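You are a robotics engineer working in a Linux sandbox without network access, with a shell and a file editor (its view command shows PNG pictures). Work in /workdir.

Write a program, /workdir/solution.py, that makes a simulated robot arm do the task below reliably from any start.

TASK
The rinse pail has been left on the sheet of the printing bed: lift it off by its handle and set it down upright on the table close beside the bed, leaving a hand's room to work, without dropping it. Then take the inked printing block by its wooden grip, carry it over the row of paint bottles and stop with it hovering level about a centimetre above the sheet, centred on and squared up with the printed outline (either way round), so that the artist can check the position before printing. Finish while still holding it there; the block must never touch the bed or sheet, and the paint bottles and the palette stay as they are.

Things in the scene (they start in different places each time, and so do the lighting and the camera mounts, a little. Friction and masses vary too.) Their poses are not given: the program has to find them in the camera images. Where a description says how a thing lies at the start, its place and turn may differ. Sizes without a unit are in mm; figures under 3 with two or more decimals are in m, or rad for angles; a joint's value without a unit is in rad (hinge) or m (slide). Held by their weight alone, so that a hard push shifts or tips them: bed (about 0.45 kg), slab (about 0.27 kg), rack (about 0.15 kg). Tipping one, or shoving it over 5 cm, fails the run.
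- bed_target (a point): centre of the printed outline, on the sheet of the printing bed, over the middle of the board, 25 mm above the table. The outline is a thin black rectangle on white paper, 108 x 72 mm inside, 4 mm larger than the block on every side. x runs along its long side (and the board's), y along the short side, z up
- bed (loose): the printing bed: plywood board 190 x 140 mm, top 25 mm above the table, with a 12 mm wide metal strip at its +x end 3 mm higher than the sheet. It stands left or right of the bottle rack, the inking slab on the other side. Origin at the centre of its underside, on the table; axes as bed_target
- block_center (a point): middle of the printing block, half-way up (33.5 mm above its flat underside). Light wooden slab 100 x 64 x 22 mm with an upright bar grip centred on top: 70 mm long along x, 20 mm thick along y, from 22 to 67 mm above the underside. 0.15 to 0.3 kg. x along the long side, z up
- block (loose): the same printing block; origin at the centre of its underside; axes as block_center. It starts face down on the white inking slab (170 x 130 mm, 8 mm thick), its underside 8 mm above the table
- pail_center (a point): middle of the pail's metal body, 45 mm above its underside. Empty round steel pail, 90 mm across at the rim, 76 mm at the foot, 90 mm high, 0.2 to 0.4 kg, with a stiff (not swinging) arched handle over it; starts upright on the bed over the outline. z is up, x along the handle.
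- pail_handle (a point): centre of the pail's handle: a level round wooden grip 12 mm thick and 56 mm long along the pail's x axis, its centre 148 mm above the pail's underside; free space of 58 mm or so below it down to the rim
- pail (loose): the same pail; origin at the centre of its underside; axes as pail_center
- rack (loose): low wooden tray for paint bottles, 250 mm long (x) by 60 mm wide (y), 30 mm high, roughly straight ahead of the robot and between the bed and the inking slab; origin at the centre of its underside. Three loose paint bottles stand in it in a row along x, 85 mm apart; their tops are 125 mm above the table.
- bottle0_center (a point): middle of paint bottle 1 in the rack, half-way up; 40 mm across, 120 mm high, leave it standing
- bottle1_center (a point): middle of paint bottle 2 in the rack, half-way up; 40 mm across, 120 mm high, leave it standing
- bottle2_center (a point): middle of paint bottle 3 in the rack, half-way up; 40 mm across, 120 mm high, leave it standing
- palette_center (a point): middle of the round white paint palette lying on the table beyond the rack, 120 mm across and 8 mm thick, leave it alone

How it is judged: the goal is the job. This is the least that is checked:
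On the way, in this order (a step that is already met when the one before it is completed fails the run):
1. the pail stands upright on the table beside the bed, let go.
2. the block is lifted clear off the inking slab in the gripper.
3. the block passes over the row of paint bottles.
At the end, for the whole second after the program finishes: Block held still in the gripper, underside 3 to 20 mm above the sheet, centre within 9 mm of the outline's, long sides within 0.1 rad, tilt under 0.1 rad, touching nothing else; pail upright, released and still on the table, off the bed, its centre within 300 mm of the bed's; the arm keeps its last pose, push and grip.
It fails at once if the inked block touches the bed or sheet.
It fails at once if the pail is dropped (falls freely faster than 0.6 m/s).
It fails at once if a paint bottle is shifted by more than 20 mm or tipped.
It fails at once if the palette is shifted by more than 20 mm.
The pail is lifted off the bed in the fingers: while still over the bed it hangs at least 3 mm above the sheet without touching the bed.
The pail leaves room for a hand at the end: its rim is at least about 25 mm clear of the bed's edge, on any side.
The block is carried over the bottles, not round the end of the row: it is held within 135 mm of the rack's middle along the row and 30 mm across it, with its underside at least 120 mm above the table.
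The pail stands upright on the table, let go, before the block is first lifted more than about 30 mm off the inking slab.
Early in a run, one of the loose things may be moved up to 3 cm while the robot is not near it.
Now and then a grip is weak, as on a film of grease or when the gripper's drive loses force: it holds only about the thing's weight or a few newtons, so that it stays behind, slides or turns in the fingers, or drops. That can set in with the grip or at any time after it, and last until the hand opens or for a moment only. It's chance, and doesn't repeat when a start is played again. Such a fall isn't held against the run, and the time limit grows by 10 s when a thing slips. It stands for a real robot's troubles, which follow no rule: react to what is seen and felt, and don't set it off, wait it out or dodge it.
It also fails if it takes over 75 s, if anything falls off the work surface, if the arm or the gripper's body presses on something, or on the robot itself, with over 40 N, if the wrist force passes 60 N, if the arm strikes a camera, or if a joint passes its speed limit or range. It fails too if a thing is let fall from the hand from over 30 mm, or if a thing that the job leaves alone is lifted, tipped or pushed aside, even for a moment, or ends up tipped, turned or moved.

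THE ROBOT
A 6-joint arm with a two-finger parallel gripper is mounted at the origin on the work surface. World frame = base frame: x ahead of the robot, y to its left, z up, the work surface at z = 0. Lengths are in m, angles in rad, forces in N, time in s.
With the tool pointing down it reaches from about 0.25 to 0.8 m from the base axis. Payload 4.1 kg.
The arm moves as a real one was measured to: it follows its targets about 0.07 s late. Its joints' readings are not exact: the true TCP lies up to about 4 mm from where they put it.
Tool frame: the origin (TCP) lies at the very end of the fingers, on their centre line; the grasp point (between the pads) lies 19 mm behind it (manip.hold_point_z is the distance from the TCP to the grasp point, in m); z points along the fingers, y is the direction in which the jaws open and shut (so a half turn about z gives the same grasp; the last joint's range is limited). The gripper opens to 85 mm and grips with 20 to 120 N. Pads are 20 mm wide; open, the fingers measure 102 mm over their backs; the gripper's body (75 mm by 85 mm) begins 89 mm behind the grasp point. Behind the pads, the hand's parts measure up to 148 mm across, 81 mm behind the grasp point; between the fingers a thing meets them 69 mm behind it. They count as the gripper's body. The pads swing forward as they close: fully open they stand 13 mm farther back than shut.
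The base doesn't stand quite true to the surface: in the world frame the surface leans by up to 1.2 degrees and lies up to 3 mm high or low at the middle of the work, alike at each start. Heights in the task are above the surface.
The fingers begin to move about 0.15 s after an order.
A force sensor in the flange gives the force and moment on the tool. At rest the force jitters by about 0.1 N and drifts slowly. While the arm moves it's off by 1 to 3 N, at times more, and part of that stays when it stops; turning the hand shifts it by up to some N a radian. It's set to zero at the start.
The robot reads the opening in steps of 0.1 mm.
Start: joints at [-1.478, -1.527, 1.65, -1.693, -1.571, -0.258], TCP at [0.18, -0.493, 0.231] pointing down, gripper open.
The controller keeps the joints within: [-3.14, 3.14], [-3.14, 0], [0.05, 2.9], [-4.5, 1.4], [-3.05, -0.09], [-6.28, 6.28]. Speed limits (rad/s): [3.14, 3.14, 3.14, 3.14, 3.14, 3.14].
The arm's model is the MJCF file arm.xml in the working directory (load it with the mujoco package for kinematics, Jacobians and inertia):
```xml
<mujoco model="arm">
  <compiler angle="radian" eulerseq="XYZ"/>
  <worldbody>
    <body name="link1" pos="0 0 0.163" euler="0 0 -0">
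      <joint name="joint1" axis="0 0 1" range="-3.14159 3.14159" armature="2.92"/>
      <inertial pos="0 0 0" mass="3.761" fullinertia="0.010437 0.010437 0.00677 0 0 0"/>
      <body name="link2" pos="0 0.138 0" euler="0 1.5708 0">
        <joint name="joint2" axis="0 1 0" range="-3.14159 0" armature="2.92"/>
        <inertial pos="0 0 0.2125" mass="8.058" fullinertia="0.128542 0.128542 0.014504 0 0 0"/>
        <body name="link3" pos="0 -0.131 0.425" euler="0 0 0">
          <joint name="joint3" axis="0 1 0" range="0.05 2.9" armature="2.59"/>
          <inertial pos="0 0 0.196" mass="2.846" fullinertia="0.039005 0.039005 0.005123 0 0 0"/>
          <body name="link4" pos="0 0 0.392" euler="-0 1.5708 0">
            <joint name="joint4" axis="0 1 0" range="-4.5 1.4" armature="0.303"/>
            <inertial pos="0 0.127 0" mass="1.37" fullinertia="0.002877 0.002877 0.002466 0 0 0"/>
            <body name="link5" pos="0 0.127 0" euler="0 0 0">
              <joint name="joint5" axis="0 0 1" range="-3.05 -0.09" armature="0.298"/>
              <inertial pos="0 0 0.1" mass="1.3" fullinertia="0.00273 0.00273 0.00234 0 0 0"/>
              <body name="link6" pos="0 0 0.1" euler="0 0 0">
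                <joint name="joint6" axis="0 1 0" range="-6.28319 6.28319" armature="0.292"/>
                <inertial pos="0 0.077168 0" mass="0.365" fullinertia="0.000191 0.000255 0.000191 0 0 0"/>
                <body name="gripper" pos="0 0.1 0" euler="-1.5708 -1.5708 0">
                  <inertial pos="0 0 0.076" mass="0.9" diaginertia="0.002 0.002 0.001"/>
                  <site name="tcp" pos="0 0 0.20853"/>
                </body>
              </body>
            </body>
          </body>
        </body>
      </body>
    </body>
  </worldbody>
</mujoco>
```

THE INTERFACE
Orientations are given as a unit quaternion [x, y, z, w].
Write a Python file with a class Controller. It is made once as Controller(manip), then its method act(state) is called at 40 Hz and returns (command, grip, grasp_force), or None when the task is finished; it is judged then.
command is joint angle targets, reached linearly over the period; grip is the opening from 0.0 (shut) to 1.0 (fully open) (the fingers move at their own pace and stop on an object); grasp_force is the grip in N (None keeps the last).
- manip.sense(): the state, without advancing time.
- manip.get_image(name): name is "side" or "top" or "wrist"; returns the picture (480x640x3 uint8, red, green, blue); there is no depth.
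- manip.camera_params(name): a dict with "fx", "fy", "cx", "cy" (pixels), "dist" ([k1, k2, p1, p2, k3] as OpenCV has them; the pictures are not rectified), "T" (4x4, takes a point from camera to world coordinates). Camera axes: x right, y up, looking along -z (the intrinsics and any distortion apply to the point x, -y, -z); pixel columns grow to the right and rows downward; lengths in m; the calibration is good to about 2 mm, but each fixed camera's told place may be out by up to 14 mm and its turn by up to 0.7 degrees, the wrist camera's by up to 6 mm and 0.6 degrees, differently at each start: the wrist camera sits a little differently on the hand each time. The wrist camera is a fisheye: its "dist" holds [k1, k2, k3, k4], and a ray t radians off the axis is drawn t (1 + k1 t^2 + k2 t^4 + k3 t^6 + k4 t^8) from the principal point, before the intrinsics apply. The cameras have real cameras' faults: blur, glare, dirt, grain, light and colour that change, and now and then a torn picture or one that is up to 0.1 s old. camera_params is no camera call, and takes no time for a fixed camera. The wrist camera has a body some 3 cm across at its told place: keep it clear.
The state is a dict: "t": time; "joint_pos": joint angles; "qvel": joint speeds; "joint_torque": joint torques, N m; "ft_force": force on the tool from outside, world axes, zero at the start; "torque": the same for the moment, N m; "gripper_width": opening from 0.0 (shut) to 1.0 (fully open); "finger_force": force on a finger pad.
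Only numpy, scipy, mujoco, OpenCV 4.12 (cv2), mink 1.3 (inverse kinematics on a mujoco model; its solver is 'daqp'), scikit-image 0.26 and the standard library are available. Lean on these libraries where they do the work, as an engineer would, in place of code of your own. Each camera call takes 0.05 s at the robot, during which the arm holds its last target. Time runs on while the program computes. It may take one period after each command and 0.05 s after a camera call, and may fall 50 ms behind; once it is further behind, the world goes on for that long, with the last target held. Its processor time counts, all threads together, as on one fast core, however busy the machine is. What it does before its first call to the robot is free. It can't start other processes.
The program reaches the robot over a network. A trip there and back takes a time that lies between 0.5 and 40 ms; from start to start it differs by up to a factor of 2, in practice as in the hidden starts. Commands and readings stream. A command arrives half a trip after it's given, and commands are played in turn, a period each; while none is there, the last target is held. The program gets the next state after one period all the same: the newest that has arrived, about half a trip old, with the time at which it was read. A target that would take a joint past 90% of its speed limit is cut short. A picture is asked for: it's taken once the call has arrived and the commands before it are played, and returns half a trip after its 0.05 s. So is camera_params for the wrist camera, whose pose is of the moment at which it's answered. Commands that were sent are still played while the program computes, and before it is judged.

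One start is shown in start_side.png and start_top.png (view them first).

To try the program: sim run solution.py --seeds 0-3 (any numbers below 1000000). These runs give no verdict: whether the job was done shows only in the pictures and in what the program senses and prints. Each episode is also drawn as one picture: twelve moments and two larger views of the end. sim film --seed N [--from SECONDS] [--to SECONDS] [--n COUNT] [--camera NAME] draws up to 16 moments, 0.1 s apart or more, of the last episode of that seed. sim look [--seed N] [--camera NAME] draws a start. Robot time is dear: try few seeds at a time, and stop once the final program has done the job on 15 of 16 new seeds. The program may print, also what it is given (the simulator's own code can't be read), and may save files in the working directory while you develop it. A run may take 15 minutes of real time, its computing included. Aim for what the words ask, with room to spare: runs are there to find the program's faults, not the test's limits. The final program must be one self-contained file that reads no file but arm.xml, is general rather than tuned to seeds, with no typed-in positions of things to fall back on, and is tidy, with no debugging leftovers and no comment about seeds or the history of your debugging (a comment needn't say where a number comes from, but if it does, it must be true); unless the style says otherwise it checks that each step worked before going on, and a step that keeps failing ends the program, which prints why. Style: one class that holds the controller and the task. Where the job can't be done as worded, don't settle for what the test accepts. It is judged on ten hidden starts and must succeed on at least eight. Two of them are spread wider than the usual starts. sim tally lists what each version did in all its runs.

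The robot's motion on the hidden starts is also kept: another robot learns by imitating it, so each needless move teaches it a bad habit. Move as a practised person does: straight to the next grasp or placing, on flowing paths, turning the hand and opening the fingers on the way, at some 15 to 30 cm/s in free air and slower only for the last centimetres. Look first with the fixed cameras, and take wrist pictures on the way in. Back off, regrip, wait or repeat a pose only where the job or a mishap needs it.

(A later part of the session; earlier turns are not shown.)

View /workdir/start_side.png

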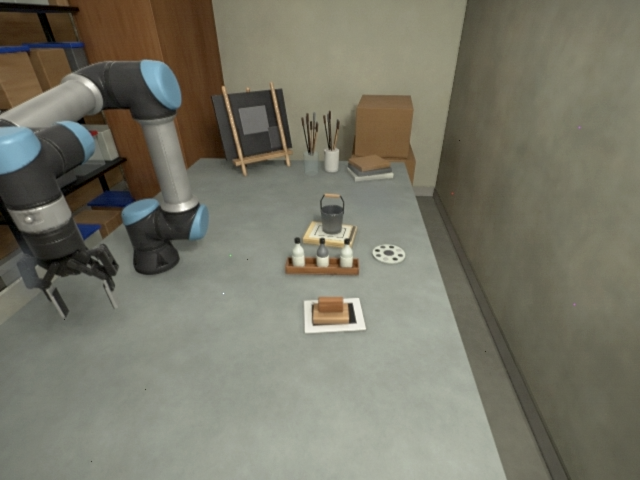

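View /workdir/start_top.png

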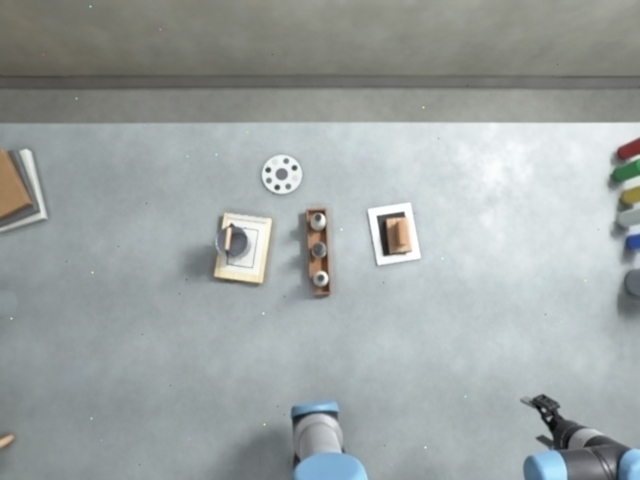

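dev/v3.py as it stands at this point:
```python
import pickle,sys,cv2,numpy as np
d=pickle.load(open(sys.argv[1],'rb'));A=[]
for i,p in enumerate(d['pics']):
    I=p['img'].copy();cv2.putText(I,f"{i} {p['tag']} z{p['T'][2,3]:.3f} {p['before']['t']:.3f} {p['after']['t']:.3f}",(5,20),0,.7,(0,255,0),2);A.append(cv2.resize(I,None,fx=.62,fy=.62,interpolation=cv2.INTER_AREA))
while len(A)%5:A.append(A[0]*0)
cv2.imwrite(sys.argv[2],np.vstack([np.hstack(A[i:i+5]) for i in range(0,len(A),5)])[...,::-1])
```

```bash
cd /workdir; python dev/v3.py data/fly_5480.pkl pics/a.png; cat > dev/lg.py <<'E'
import pickle,sys,numpy as np,mujoco
m=mujoco.MjModel.from_xml_path('arm.xml');dd=mujoco.MjData(m)
d=pickle.load(open(sys.argv[1],'rb'));t0,t1,n=float(sys.argv[2]),float(sys.argv[3]),int(sys.argv[4])
for st,p,tag,g in [l for l in d['log'] if t0<=l[0]['t']<=t1][::n]:
    dd.qpos[:]=st['joint_pos'];mujoco.mj_kinematics(m,dd)
    print(f"{st['t']:6.2f} {tag[:9]:9s} z{dd.site_xpos[0][2]*1e3:6.1f} e{(p[2]-dd.site_xpos[0][2])*1e3:5.1f} g{g:.1f} w{st['gripper_width']*85:5.1f} ff{st['finger_force']:5.1f} F",*np.round(st['ft_force'],1),'M',*np.round(st['torque'],2))
E
python dev/lg.py data/fly_5479.pkl 4.5 11.5 4; python dev/lg.py data/fly_5479.pkl 17 25 6; echo; python dev/lg.py data/fly_5480.pkl 5 8.5 3;python dev/lg.py data/fly_5480.pkl 18 21 3
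```

View /workdir/pics/a.png

```text
  4.51 pail      z 176.6 e -9.5 g0.6 w 46.8 ff  0.0 F 1.0 6.6 0.9 M 0.06 -0.02 0.1
  4.61 pail      z 167.5 e -8.5 g0.6 w 46.8 ff  0.0 F 1.3 6.2 0.6 M 0.03 -0.03 0.11
  4.71 pail      z 159.3 e -5.4 g0.6 w 46.8 ff  0.0 F 1.6 5.2 -0.5 M 0.02 -0.02 0.11
  4.81 pail      z 154.0 e -1.9 g0.6 w 46.8 ff  0.0 F 1.1 6.3 0.0 M 0.01 -0.04 0.11
  4.91 pail      z 152.1 e -0.1 g0.6 w 46.8 ff  0.0 F 0.9 6.2 0.2 M 0.02 -0.02 0.1
  5.01 pailgrip  z 151.9 e  0.1 g0.0 w 46.8 ff  0.0 F 0.8 6.4 0.3 M 0.04 -0.03 0.1
  5.18 pailgrip  z 152.0 e  0.0 g0.0 w 46.8 ff  0.0 F 0.9 6.3 0.7 M 0.04 -0.03 0.1
  5.28 pailgrip  z 152.0 e  0.0 g0.0 w 43.2 ff  0.0 F 0.9 6.3 0.2 M 0.04 -0.03 0.11
  5.38 pailgrip  z 152.0 e  0.0 g0.0 w 28.4 ff  0.0 F 1.0 6.2 0.8 M 0.03 -0.02 0.11
  5.48 pailgrip  z 152.1 e -0.1 g0.0 w 13.5 ff  0.3 F 1.2 5.3 0.9 M -0.24 -0.1 0.11
  5.58 pailgrip  z 152.2 e -0.2 g0.0 w  9.1 ff 41.0 F 1.1 5.4 2.1 M -0.25 -0.14 0.1
  5.68 pailgrip  z 152.2 e -0.2 g0.0 w  9.1 ff 41.0 F 1.4 5.2 1.8 M -0.25 -0.14 0.1
  5.78 pailgrip  z 152.2 e -0.2 g0.0 w  9.1 ff 41.0 F 1.6 5.2 1.7 M -0.26 -0.14 0.1
  5.88 pailgrip  z 152.2 e -0.2 g0.0 w  9.1 ff 41.0 F 1.3 5.4 1.8 M -0.25 -0.14 0.11
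  5.98 pailgrip  z 152.2 e -0.2 g0.0 w  9.1 ff 41.0 F 1.3 5.2 2.0 M -0.23 -0.14 0.1
  6.08 pailgrip  z 152.2 e -0.2 g0.0 w  9.1 ff 41.0 F 1.5 5.1 2.0 M -0.25 -0.15 0.11
  6.18 pailgrip  z 152.2 e  0.7 g0.0 w  9.1 ff 40.9 F 1.4 5.3 0.9 M -0.23 -0.15 0.1
  6.28 pailgrip  z 152.8 e  3.7 g0.0 w  9.1 ff 40.6 F 0.7 6.4 -3.8 M 0.03 0.04 0.11
  6.38 pailgrip  z 156.0 e  6.6 g0.0 w  9.1 ff 40.6 F 0.5 6.4 -4.0 M 0.03 -0.02 0.1
  6.48 pailgrip  z 162.0 e  7.2 g0.0 w  9.1 ff 40.6 F 1.4 6.0 -4.0 M 0.03 0.01 0.11
  6.58 pailgrip  z 168.7 e  4.8 g0.0 w  9.1 ff 40.6 F 0.7 6.2 -2.6 M 0.03 0.01 0.11
  6.68 pailgrip  z 173.0 e  1.8 g0.0 w  9.1 ff 40.6 F 0.5 5.9 -3.0 M 0.03 -0.0 0.11
  6.78 pailgrip  z 174.6 e  0.4 g0.0 w  9.1 ff 40.6 F 0.8 6.1 -3.1 M 0.03 -0.01 0.1
  6.88 pailgrip  z 174.7 e  0.3 g0.0 w  9.1 ff 40.6 F 1.0 6.6 -3.3 M 0.02 0.01 0.11
  7.05 pailcarry z 174.7 e  0.3 g0.0 w  9.1 ff 40.6 F 1.2 6.0 -3.5 M 0.03 0.0 0.1
  7.15 pailcarry z 174.7 e  0.3 g0.0 w  9.1 ff 40.6 F 0.9 7.0 -3.0 M 0.11 0.02 0.1
  7.25 pailcarry z 174.8 e  0.2 g0.0 w  9.1 ff 40.5 F 0.3 7.4 -3.3 M 0.24 0.05 0.11
  7.35 pailcarry z 174.8 e  0.2 g0.0 w  9.1 ff 40.5 F -0.4 6.7 -2.9 M 0.23 0.04 0.1
  7.45 pailcarry z 174.8 e  0.2 g0.0 w  9.1 ff 40.5 F 1.3 6.9 -2.2 M 0.09 0.01 0.11
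  7.55 pailcarry z 174.7 e  0.3 g0.0 w  9.1 ff 40.5 F 0.5 5.6 -3.1 M 0.04 0.0 0.1
  7.65 pailcarry z 174.7 e  0.3 g0.0 w  9.1 ff 40.5 F 0.6 5.5 -2.9 M 0.03 -0.01 0.11
  7.75 pailcarry z 174.7 e  0.3 g0.0 w  9.1 ff 40.5 F 0.5 5.0 -1.9 M 0.02 -0.02 0.1
  7.85 pailcarry z 174.7 e  0.2 g0.0 w  9.1 ff 40.5 F 0.0 7.3 -3.2 M 0.02 -0.01 0.1
  7.95 pailcarry z 174.5 e -1.1 g0.0 w  9.1 ff 40.6 F 2.1 6.1 -2.2 M -0.06 -0.03 0.09
  8.05 pailcarry z 173.0 e -3.9 g0.0 w  9.1 ff 40.6 F 0.3 6.2 -3.2 M -0.2 -0.05 0.1
  8.15 pailcarry z 168.8 e -6.4 g0.0 w  9.1 ff 40.6 F 1.4 5.1 -2.3 M -0.19 -0.05 0.1
  8.25 pailcarry z 162.0 e -7.4 g0.0 w  9.1 ff 40.6 F 0.3 6.0 -3.0 M -0.06 -0.03 0.11
  8.35 pailcarry z 154.5 e -6.6 g0.0 w  9.1 ff 40.6 F 0.5 6.1 -3.1 M 0.02 -0.02 0.1
  8.45 pailcarry z 147.6 e -4.1 g0.0 w  9.1 ff 40.6 F 1.5 6.5 -3.8 M 0.02 -0.02 0.1
  8.55 pailcarry z 143.3 e -1.2 g0.0 w  9.1 ff 40.6 F 0.9 6.5 -3.0 M -0.0 -0.02 0.1
  8.65 pailcarry z 141.7 e  0.3 g0.0 w  9.1 ff 40.6 F 0.8 6.3 -3.3 M 0.02 -0.01 0.11
  8.75 paildown  z 141.6 e  0.4 g0.0 w  9.1 ff 40.6 F 1.0 6.2 -2.7 M 0.03 -0.01 0.1
  8.85 paildown  z 141.6 e  0.2 g0.0 w  9.1 ff 40.6 F 1.0 6.5 -2.9 M 0.02 -0.01 0.1
  8.95 paildown  z 141.4 e -0.3 g0.0 w  9.1 ff 40.6 F 0.8 6.3 -2.8 M 0.02 -0.01 0.1
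  9.05 paildown  z 140.8 e -0.9 g0.0 w  9.1 ff 40.6 F 1.1 6.2 -2.9 M 0.01 -0.01 0.1
  9.15 paildown  z 139.6 e -1.1 g0.0 w  9.1 ff 40.6 F 1.3 6.1 -2.5 M 0.02 -0.02 0.1
  9.25 paildown  z 138.1 e -1.2 g0.0 w  9.1 ff 40.6 F 1.4 6.5 -2.7 M 0.03 -0.02 0.09
  9.35 paildown  z 136.6 e -1.1 g0.0 w  9.1 ff 40.6 F 0.8 6.1 -2.8 M 0.02 -0.01 0.11
  9.45 paildown  z 135.1 e -1.1 g0.0 w  9.1 ff 40.6 F 0.8 6.2 -2.7 M 0.02 0.0 0.11
  9.55 paildown  z 133.7 e -1.1 g0.0 w  9.1 ff 40.6 F 1.2 6.6 -2.8 M 0.02 -0.01 0.1
  9.65 paildown  z 132.2 e -1.1 g0.0 w  9.1 ff 40.6 F 1.2 6.0 -2.7 M 0.02 -0.01 0.09
  9.75 paildown  z 130.7 e -1.2 g0.0 w  9.1 ff 40.6 F 1.0 6.3 -2.2 M 0.02 -0.01 0.11
  9.85 paildown  z 129.2 e -1.2 g0.0 w  9.1 ff 40.6 F 0.5 6.2 -2.5 M 0.01 -0.0 0.1
  9.95 paildown  z 128.3 e  0.3 g0.0 w  9.1 ff 41.3 F 0.8 5.0 3.9 M -0.18 -0.05 0.11
 10.05 paildown  z 128.5 e  0.1 g0.0 w  9.1 ff 40.7 F 0.7 6.4 -0.7 M 0.03 -0.01 0.1
 10.15 paildown  z 128.5 e  0.1 g0.0 w  9.1 ff 40.8 F 0.8 6.1 -0.9 M 0.03 -0.01 0.1
 10.32 paildown  z 128.4 e  0.1 g0.6 w  9.1 ff 40.8 F 0.8 6.0 -0.7 M 0.01 -0.0 0.1
 10.43 paildown  z 128.4 e  0.1 g0.6 w  9.7 ff 31.0 F 0.7 6.8 -1.8 M 0.17 0.02 0.1
 10.53 paildown  z 128.5 e  0.0 g0.6 w 23.8 ff  0.0 F 0.4 6.3 0.3 M 0.04 -0.03 0.1
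 10.62 paildown  z 128.6 e -0.0 g0.6 w 38.7 ff  0.0 F 0.8 6.3 0.3 M 0.05 -0.02 0.1
 10.72 paildown  z 128.6 e -0.0 g0.6 w 50.8 ff  0.0 F 0.9 6.1 -0.1 M 0.04 -0.02 0.11
 10.82 away      z 128.6 e  0.1 g0.6 w 51.0 ff  0.0 F 0.6 6.3 0.0 M 0.04 -0.03 0.11
 10.93 away      z 128.7 e  2.3 g0.6 w 51.0 ff  0.0 F 0.9 6.2 -0.1 M 0.03 -0.0 0.1
 11.03 away      z 131.0 e  8.7 g0.6 w 51.0 ff  0.0 F 0.9 6.3 -0.7 M 0.03 -0.02 0.1
 11.12 away      z 139.3 e 16.1 g0.6 w 51.0 ff  0.0 F 1.2 6.3 -1.5 M 0.03 -0.01 0.09
 11.22 away      z 154.8 e 19.7 g0.6 w 51.0 ff  0.0 F 0.7 6.6 -0.6 M 0.03 -0.01 0.11
 11.32 away      z 173.8 e 19.9 g0.6 w 51.0 ff  0.0 F 0.9 7.3 -0.1 M 0.03 -0.02 0.1
 11.49 away      z 196.0 e 15.7 g0.6 w 51.0 ff  0.0 F 1.1 5.9 -3.6 M 0.04 -0.01 0.1
 17.02 blockgrip z  44.9 e  0.1 g0.0 w 51.0 ff  0.0 F 0.9 6.5 0.1 M 0.05 -0.03 0.11
 17.23 blockgrip z  45.0 e  0.0 g0.0 w 51.0 ff  0.0 F 0.9 6.2 0.6 M 0.05 -0.02 0.11
 17.38 blockgrip z  45.0 e -0.0 g0.0 w 32.7 ff  0.7 F 0.5 7.3 0.6 M -0.06 -0.04 0.1
 17.53 blockgrip z  45.4 e -0.4 g0.0 w 16.9 ff 60.1 F 0.7 6.6 4.5 M 0.02 0.05 0.08
 17.68 blockgrip z  45.4 e -0.4 g0.0 w 16.9 ff 60.2 F 0.1 6.7 4.4 M 0.01 0.07 0.08
 17.83 blockgrip z  45.4 e -0.4 g0.0 w 16.9 ff 60.2 F 0.2 6.8 4.6 M 0.01 0.08 0.08
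 17.98 blockgrip z  45.4 e -0.4 g0.0 w 16.9 ff 60.2 F 0.5 6.7 4.6 M 0.0 0.07 0.08
 18.21 held      z  45.4 e  0.3 g0.0 w 16.9 ff 60.2 F 0.3 6.9 4.0 M 0.02 0.05 0.08
 18.36 held      z  47.2 e  8.9 g0.0 w 16.9 ff 59.4 F 0.8 6.4 -3.9 M 0.05 -0.03 0.1
 18.57 held      z  67.5 e 13.8 g0.0 w 16.9 ff 59.4 F 1.7 6.7 -4.3 M 0.13 -0.21 0.11
 18.73 held      z  89.9 e 20.5 g0.0 w 16.9 ff 59.4 F 1.1 5.2 -2.6 M 0.05 -0.03 0.1
 18.88 held      z 119.3 e 20.2 g0.0 w 16.9 ff 59.4 F 0.6 6.1 -2.2 M 0.05 -0.02 0.1
 19.02 held      z 148.4 e 20.1 g0.0 w 16.9 ff 59.4 F 0.5 6.5 -2.7 M 0.05 -0.01 0.1
 19.18 held      z 176.7 e 15.1 g0.0 w 16.9 ff 59.5 F 0.1 6.4 -2.2 M 0.19 -0.04 0.09
 19.32 held      z 195.6 e  4.2 g0.0 w 16.9 ff 59.5 F 1.1 7.0 -1.7 M 0.3 -0.03 0.09
 19.48 held      z 199.8 e  0.2 g0.0 w 16.9 ff 59.5 F 0.7 6.4 -2.8 M 0.09 -0.03 0.11
 19.70 held      z 199.8 e  0.2 g0.0 w 16.9 ff 59.5 F 0.7 9.5 -2.5 M 0.7 -0.09 0.09
 19.85 held      z 199.7 e  0.3 g0.0 w 16.9 ff 59.5 F 1.0 6.3 -3.2 M 0.06 -0.02 0.11
 20.00 held      z 199.8 e  0.2 g0.0 w 16.9 ff 59.5 F 0.7 6.5 -2.8 M 0.04 -0.02 0.1
 20.15 held      z 199.8 e  0.2 g0.0 w 16.9 ff 59.5 F 0.3 6.3 -2.2 M 0.04 -0.03 0.1
 20.37 held      z 199.8 e  0.2 g0.0 w 16.9 ff 59.4 F 1.4 10.2 -2.4 M 0.79 -0.05 0.11
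 20.52 held      z 199.8 e  0.2 g0.0 w 16.9 ff 59.5 F 1.2 6.6 -2.0 M 0.03 -0.03 0.11
 20.67 held      z 199.8 e  0.2 g0.0 w 16.9 ff 59.5 F 0.5 6.2 -2.6 M 0.02 -0.03 0.1
 20.82 held      z 199.8 e  0.2 g0.0 w 16.9 ff 59.5 F 0.9 5.7 -3.2 M 0.02 -0.02 0.11
 20.97 held      z 199.8 e  0.2 g0.0 w 16.9 ff 59.5 F 1.2 5.7 -3.0 M 0.03 -0.03 0.1
 21.19 bed       z 199.8 e -0.2 g0.0 w 16.9 ff 59.5 F 0.9 7.1 -3.6 M 0.11 -0.03 0.11
 21.41 bed       z 197.6 e -3.2 g0.0 w 16.9 ff 59.4 F 1.3 7.4 -2.7 M 0.3 0.02 0.1
 21.56 bed       z 190.8 e -8.9 g0.0 w 16.9 ff 59.4 F 1.1 4.4 -2.1 M -0.17 -0.02 0.09
 21.78 bed       z 172.0 e -4.8 g0.0 w 16.9 ff 59.4 F 1.6 6.0 -4.1 M 0.04 -0.0 0.1
 21.93 bed       z 162.6 e -9.8 g0.0 w 16.9 ff 59.4 F 1.4 6.0 -3.0 M 0.02 -0.03 0.1
 22.15 bed       z 143.2 e -5.0 g0.0 w 16.9 ff 59.4 F 1.1 6.1 -4.4 M 0.05 0.0 0.1
 22.30 bed       z 133.7 e -8.1 g0.0 w 16.9 ff 59.4 F 1.7 6.0 -2.3 M 0.03 -0.02 0.1
 22.45 bed       z 122.8 e -2.5 g0.0 w 16.9 ff 59.4 F 1.4 5.6 -3.3 M 0.02 -0.04 0.09
 22.60 bed       z 119.7 e  0.3 g0.0 w 16.9 ff 59.4 F 1.0 6.3 -2.2 M 0.01 -0.03 0.1
 22.75 bed       z 119.7 e  0.3 g0.0 w 16.9 ff 59.4 F 1.1 6.0 -2.3 M 0.02 -0.03 0.09
 22.98 bed       z 119.6 e -1.1 g0.0 w 16.9 ff 59.4 F 1.2 5.8 -2.4 M 0.02 -0.03 0.11
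 23.12 bed       z 116.9 e -3.9 g0.0 w 16.9 ff 59.4 F 0.9 5.8 -2.5 M 0.02 -0.03 0.09
 23.27 bed       z 110.5 e -4.9 g0.0 w 16.9 ff 59.4 F 1.0 5.9 -2.2 M 0.01 -0.03 0.1
 23.43 bed       z 103.0 e -4.9 g0.0 w 16.9 ff 59.4 F 1.4 6.2 -2.5 M 0.03 -0.03 0.1
 23.57 bed       z  95.5 e -4.9 g0.0 w 16.9 ff 59.4 F 1.2 5.9 -2.3 M 0.02 -0.01 0.1
 23.73 bed       z  88.0 e -4.3 g0.0 w 16.9 ff 59.4 F 0.6 5.6 -3.0 M 0.03 -0.02 0.1
 23.88 bed       z  82.0 e -1.6 g0.0 w 16.9 ff 59.4 F 1.3 6.1 -2.7 M 0.02 -0.02 0.09
 24.02 bed       z  79.8 e  0.2 g0.0 w 16.9 ff 59.4 F 1.5 6.2 -2.9 M 0.03 -0.03 0.11
 24.18 bed       z  79.7 e  0.3 g0.0 w 16.9 ff 59.4 F 1.3 5.8 -2.2 M 0.02 -0.02 0.1

  5.02 pail      z 152.8 e -0.8 g0.6 w 46.8 ff  0.0 F -2.3 -1.4 -0.8 M -0.01 0.01 0.01
  5.09 pail      z 152.0 e  0.0 g0.6 w 46.8 ff  0.0 F -1.9 -1.6 -0.3 M -0.01 0.01 0.01
  5.17 pailgrip  z 152.0 e  0.0 g0.0 w 46.8 ff  0.0 F -2.0 -1.4 -0.7 M -0.01 0.02 0.01
  5.31 pailgrip  z 152.0 e  0.0 g0.0 w 46.8 ff  0.0 F -2.0 -1.5 -0.4 M -0.01 0.02 0.01
  5.38 pailgrip  z 152.0 e  0.0 g0.0 w 46.8 ff  0.0 F -1.8 -1.5 -0.5 M -0.01 0.02 0.01
  5.46 pailgrip  z 152.0 e -0.0 g0.0 w 39.6 ff  0.0 F -1.9 -1.6 -0.2 M -0.01 0.01 0.01
  5.53 pailgrip  z 152.0 e  0.0 g0.0 w 28.4 ff  0.0 F -1.8 -1.0 -0.3 M -0.02 0.01 0.0
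  5.61 pailgrip  z 152.0 e -0.0 g0.0 w 17.2 ff  0.0 F -2.0 -1.2 -0.3 M -0.01 0.01 0.01
  5.68 pailgrip  z 152.1 e -0.1 g0.0 w  9.1 ff 40.8 F -1.6 -1.0 0.0 M 0.08 -0.13 0.01
  5.76 pailgrip  z 152.1 e -0.1 g0.0 w  9.1 ff 40.8 F -0.9 -0.9 0.8 M 0.06 -0.2 0.01
  5.83 pailgrip  z 152.1 e -0.1 g0.0 w  9.1 ff 40.8 F -1.0 -1.6 0.4 M 0.01 -0.16 0.01
  5.91 pailgrip  z 152.1 e -0.1 g0.0 w  9.7 ff 32.4 F -1.7 -1.2 -1.5 M -0.01 -0.07 0.0
  5.98 pailgrip  z 152.0 e -0.0 g0.0 w 10.6 ff 17.5 F -1.6 -0.9 0.2 M 0.04 -0.13 0.01
  6.06 pailgrip  z 152.0 e -0.0 g0.0 w 10.6 ff 17.5 F -1.7 -1.3 0.1 M 0.04 -0.13 -0.01
  6.13 pailgrip  z 152.1 e -0.1 g0.0 w 10.6 ff 17.5 F -1.4 -1.0 0.1 M 0.04 -0.14 0.01
  6.21 pailgrip  z 152.1 e -0.1 g0.0 w 10.6 ff 17.1 F -1.4 -1.6 -0.0 M 0.03 -0.15 0.01
  6.28 pailgrip  z 152.0 e  0.2 g0.0 w 10.6 ff 17.0 F -1.1 -1.2 -0.4 M 0.03 -0.16 0.02
  6.36 pailgrip  z 152.1 e  1.4 g0.0 w 10.6 ff 16.9 F -1.7 -1.3 -2.0 M 0.01 -0.08 0.01
  6.43 pailgrip  z 152.9 e  3.5 g0.0 w 10.6 ff 16.6 F -1.7 -1.4 -2.2 M -0.01 -0.07 0.0
  6.51 pailgrip  z 155.1 e  5.8 g0.0 w 10.6 ff 15.9 F -1.9 -1.4 -2.0 M -0.02 -0.05 0.01
  6.58 pailgrip  z 158.9 e  7.2 g0.0 w 10.6 ff 14.8 F -2.2 -0.9 -2.3 M -0.02 -0.05 0.02
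  6.66 pailgrip  z 163.9 e  6.7 g0.0 w 10.6 ff 13.5 F -2.2 -0.4 -2.4 M -0.03 -0.02 0.01
  6.73 pailgrip  z 168.9 e  4.6 g0.0 w 10.6 ff 12.3 F -1.6 -1.0 -1.7 M -0.02 -0.05 0.01
  6.81 pailgrip  z 172.4 e  2.3 g0.0 w 10.0 ff 16.6 F -2.0 -1.0 -1.7 M -0.04 -0.04 0.01
  6.88 pailgrip  z 174.3 e  0.7 g0.0 w 10.0 ff 16.6 F -2.0 -1.5 -1.5 M -0.04 -0.08 0.01
  6.96 pailgrip  z 175.0 e -0.0 g0.0 w  9.9 ff 16.6 F -1.5 -1.2 1.4 M -0.08 -0.25 0.01
  7.03 pailgrip  z 175.3 e -0.3 g0.0 w  9.8 ff 16.6 F -1.6 -1.7 1.7 M -0.09 -0.31 0.01
  7.11 pailcarry z 175.3 e -0.3 g0.0 w  9.8 ff 16.6 F -1.5 -1.6 2.1 M -0.08 -0.3 0.01
  7.26 pailcarry z 175.3 e -0.3 g0.0 w  9.8 ff 16.6 F -1.3 -1.7 1.8 M -0.05 -0.3 0.01
  7.33 pailcarry z 175.3 e -0.3 g0.0 w  9.8 ff 16.6 F -1.9 -0.1 3.4 M 0.34 -0.29 0.01
  7.41 pailcarry z 175.5 e -0.5 g0.0 w  9.7 ff 17.4 F -3.1 1.7 4.4 M 0.61 0.29 0.0
  7.48 pailcarry z 175.4 e -0.4 g0.0 w  9.7 ff 19.0 F -2.6 1.2 3.1 M 0.49 0.22 0.01
  7.56 pailcarry z 175.4 e -0.4 g0.0 w  9.7 ff 19.8 F -1.9 -0.2 1.2 M 0.32 0.13 0.01
  7.63 pailcarry z 175.2 e -0.2 g0.0 w  9.7 ff 20.0 F -1.9 0.2 0.2 M 0.19 0.09 0.01
  7.71 pailcarry z 175.1 e -0.1 g0.0 w  9.7 ff 19.4 F -2.5 -0.9 -0.5 M 0.14 0.06 0.01
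  7.78 pailcarry z 175.0 e -0.0 g0.0 w  9.7 ff 15.7 F -2.9 -1.9 0.7 M 0.04 0.06 0.01
  7.86 pailcarry z 175.3 e -0.3 g0.0 w  7.9 ff  7.6 F -3.2 -3.7 6.7 M -0.49 0.1 0.0
  7.93 pailcarry z 175.3 e -0.3 g0.0 w  0.1 ff  0.0 F -2.9 -0.6 0.4 M 0.01 0.02 0.01
  8.01 pailcarry z 175.0 e -0.0 g0.0 w  0.0 ff  0.0 F -2.1 -1.4 -0.1 M -0.02 0.01 0.01
  8.08 pailcarry z 175.0 e -0.0 g0.0 w  0.0 ff  0.0 F -1.5 -0.9 -0.3 M -0.01 0.02 0.01
  8.16 pailcarry z 175.0 e -0.1 g0.0 w  0.0 ff  0.0 F -2.6 -1.4 -0.7 M -0.01 0.02 0.01
  8.23 pailcarry z 175.0 e -0.6 g0.0 w  0.0 ff  0.0 F -2.7 -0.7 0.0 M -0.04 0.02 0.02
  8.31 pailcarry z 174.7 e -2.0 g0.0 w  0.0 ff  0.0 F -2.6 -1.7 0.5 M -0.09 0.01 0.01
  8.38 pailcarry z 173.4 e -4.2 g0.0 w  0.0 ff  0.0 F -2.6 -2.7 1.1 M -0.14 0.0 0.01
  8.46 pailcarry z 170.5 e -6.3 g0.0 w  0.0 ff  0.0 F -2.4 -2.0 0.4 M -0.13 0.02 0.02
 18.01 block     z  56.5 e -7.4 g0.6 w 51.0 ff  0.0 F -1.4 -0.4 -0.6 M 0.03 0.0 0.0
 18.08 block     z  50.9 e -4.6 g0.6 w 51.0 ff  0.0 F -1.6 0.2 -0.3 M 0.05 -0.01 -0.0
 18.16 block     z  47.0 e -1.9 g0.6 w 51.0 ff  0.0 F -1.2 -0.9 -0.2 M 0.03 0.01 -0.0
 18.23 block     z  45.3 e -0.3 g0.6 w 51.0 ff  0.0 F -1.2 -0.3 -0.3 M 0.03 -0.01 0.0
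 18.31 block     z  44.9 e  0.1 g0.6 w 51.0 ff  0.0 F -1.1 -0.4 0.0 M 0.02 -0.01 -0.01
 18.45 blockgrip z  45.0 e  0.0 g0.0 w 51.0 ff  0.0 F -1.2 -0.0 -0.3 M 0.01 0.01 -0.0
 18.52 blockgrip z  45.0 e  0.0 g0.0 w 51.0 ff  0.0 F -1.2 -0.0 0.2 M 0.02 0.0 -0.01
 18.60 blockgrip z  45.0 e  0.0 g0.0 w 50.5 ff  0.0 F -1.3 -0.3 -0.1 M 0.02 -0.01 -0.01
 18.68 blockgrip z  45.0 e -0.0 g0.0 w 40.2 ff  0.0 F -1.1 -0.3 -0.0 M 0.02 -0.01 -0.01
 18.75 blockgrip z  45.0 e -0.0 g0.0 w 29.0 ff  0.0 F -1.1 -0.6 -0.1 M 0.02 -0.0 -0.01
 18.82 blockgrip z  45.1 e -0.1 g0.0 w 18.1 ff 33.1 F -1.9 -0.0 7.4 M -0.28 0.25 -0.03
 18.90 blockgrip z  45.4 e -0.4 g0.0 w 16.7 ff 60.6 F -1.5 -0.1 4.4 M -0.09 0.1 -0.02
 18.98 blockgrip z  45.4 e -0.4 g0.0 w 16.7 ff 60.6 F -1.9 0.1 4.0 M -0.09 0.1 0.0
 19.05 blockgrip z  45.4 e -0.4 g0.0 w 16.7 ff 60.6 F -1.7 0.2 3.7 M -0.06 0.06 -0.02
 19.12 blockgrip z  45.2 e -0.2 g0.0 w 19.1 ff 16.9 F -1.3 0.6 1.6 M 0.03 -0.06 0.0
 19.20 blockgrip z  45.2 e -0.2 g0.0 w 19.1 ff 16.9 F -1.0 0.2 1.2 M -0.0 -0.05 -0.0
 19.27 blockgrip z  45.2 e -0.2 g0.0 w 19.1 ff 16.9 F -1.3 0.8 1.5 M 0.02 -0.04 -0.0
 19.35 blockgrip z  45.2 e -0.2 g0.0 w 19.1 ff 16.9 F -1.6 0.3 1.6 M 0.01 -0.05 0.01
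 19.43 held      z  45.2 e -0.1 g0.0 w 18.9 ff 19.1 F -1.5 0.3 1.9 M 0.03 -0.04 0.01
 19.57 held      z  45.2 e  1.2 g0.0 w 18.9 ff 19.1 F -1.0 0.5 0.3 M 0.04 -0.18 -0.0
 19.64 held      z  45.7 e  5.1 g0.0 w 18.9 ff 19.2 F -1.3 -0.0 -1.6 M -0.0 -0.05 0.0
 19.72 held      z  48.7 e 10.8 g0.0 w 18.8 ff 19.2 F -1.2 0.4 -2.6 M 0.03 -0.0 -0.0
 19.79 held      z  55.7 e 16.2 g0.0 w 18.6 ff 19.2 F -0.8 -0.8 -2.7 M 0.06 0.02 0.0
 19.94 held      z  69.2 e 17.0 g0.0 w 18.1 ff 19.2 F -2.3 0.0 -4.4 M 0.06 -0.01 0.0
 20.02 held      z  80.4 e 20.3 g0.0 w  7.6 ff  0.0 F -2.0 0.3 -1.1 M 0.04 -0.0 0.01
 20.09 held      z  95.1 e 20.1 g0.0 w  0.1 ff  0.0 F -1.6 -0.2 -1.1 M 0.02 0.01 -0.01
 20.17 held      z 109.8 e 20.0 g0.0 w  0.0 ff  0.0 F -1.8 -0.1 -1.4 M 0.02 0.01 -0.0
 20.24 held      z 124.4 e 19.9 g0.0 w  0.0 ff  0.0 F -1.7 -0.2 -1.2 M 0.01 0.01 0.0
 20.32 held      z 139.0 e 19.9 g0.0 w  0.0 ff  0.0 F -2.3 0.9 -1.3 M 0.02 0.02 -0.01
 20.39 held      z 153.5 e 19.6 g0.0 w  0.0 ff  0.0 F -2.1 -1.0 -1.1 M 0.01 0.02 0.0
 20.47 held      z 167.9 e 17.6 g0.0 w  0.0 ff  0.0 F -1.6 -0.3 0.0 M 0.07 0.01 -0.02
 20.54 held      z 181.1 e 13.1 g0.0 w  0.0 ff  0.0 F -0.6 0.5 0.7 M 0.14 0.01 -0.01
 20.62 held      z 191.4 e  7.3 g0.0 w  0.0 ff  0.0 F -1.4 1.5 0.3 M 0.19 0.0 -0.01
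 20.69 held      z 197.3 e  2.6 g0.0 w  0.0 ff  0.0 F -2.7 0.5 0.1 M 0.18 0.01 0.0
 20.77 held      z 199.7 e  0.3 g0.0 w  0.0 ff  0.0 F -3.0 0.2 -1.1 M 0.1 0.01 -0.0
 20.84 held      z 200.1 e -0.1 g0.0 w  0.0 ff  0.0 F -1.1 -0.5 0.6 M 0.04 0.01 0.0
 20.92 held      z 200.1 e -0.1 g0.0 w  0.0 ff  0.0 F -1.3 0.7 0.9 M 0.02 0.01 0.0
```

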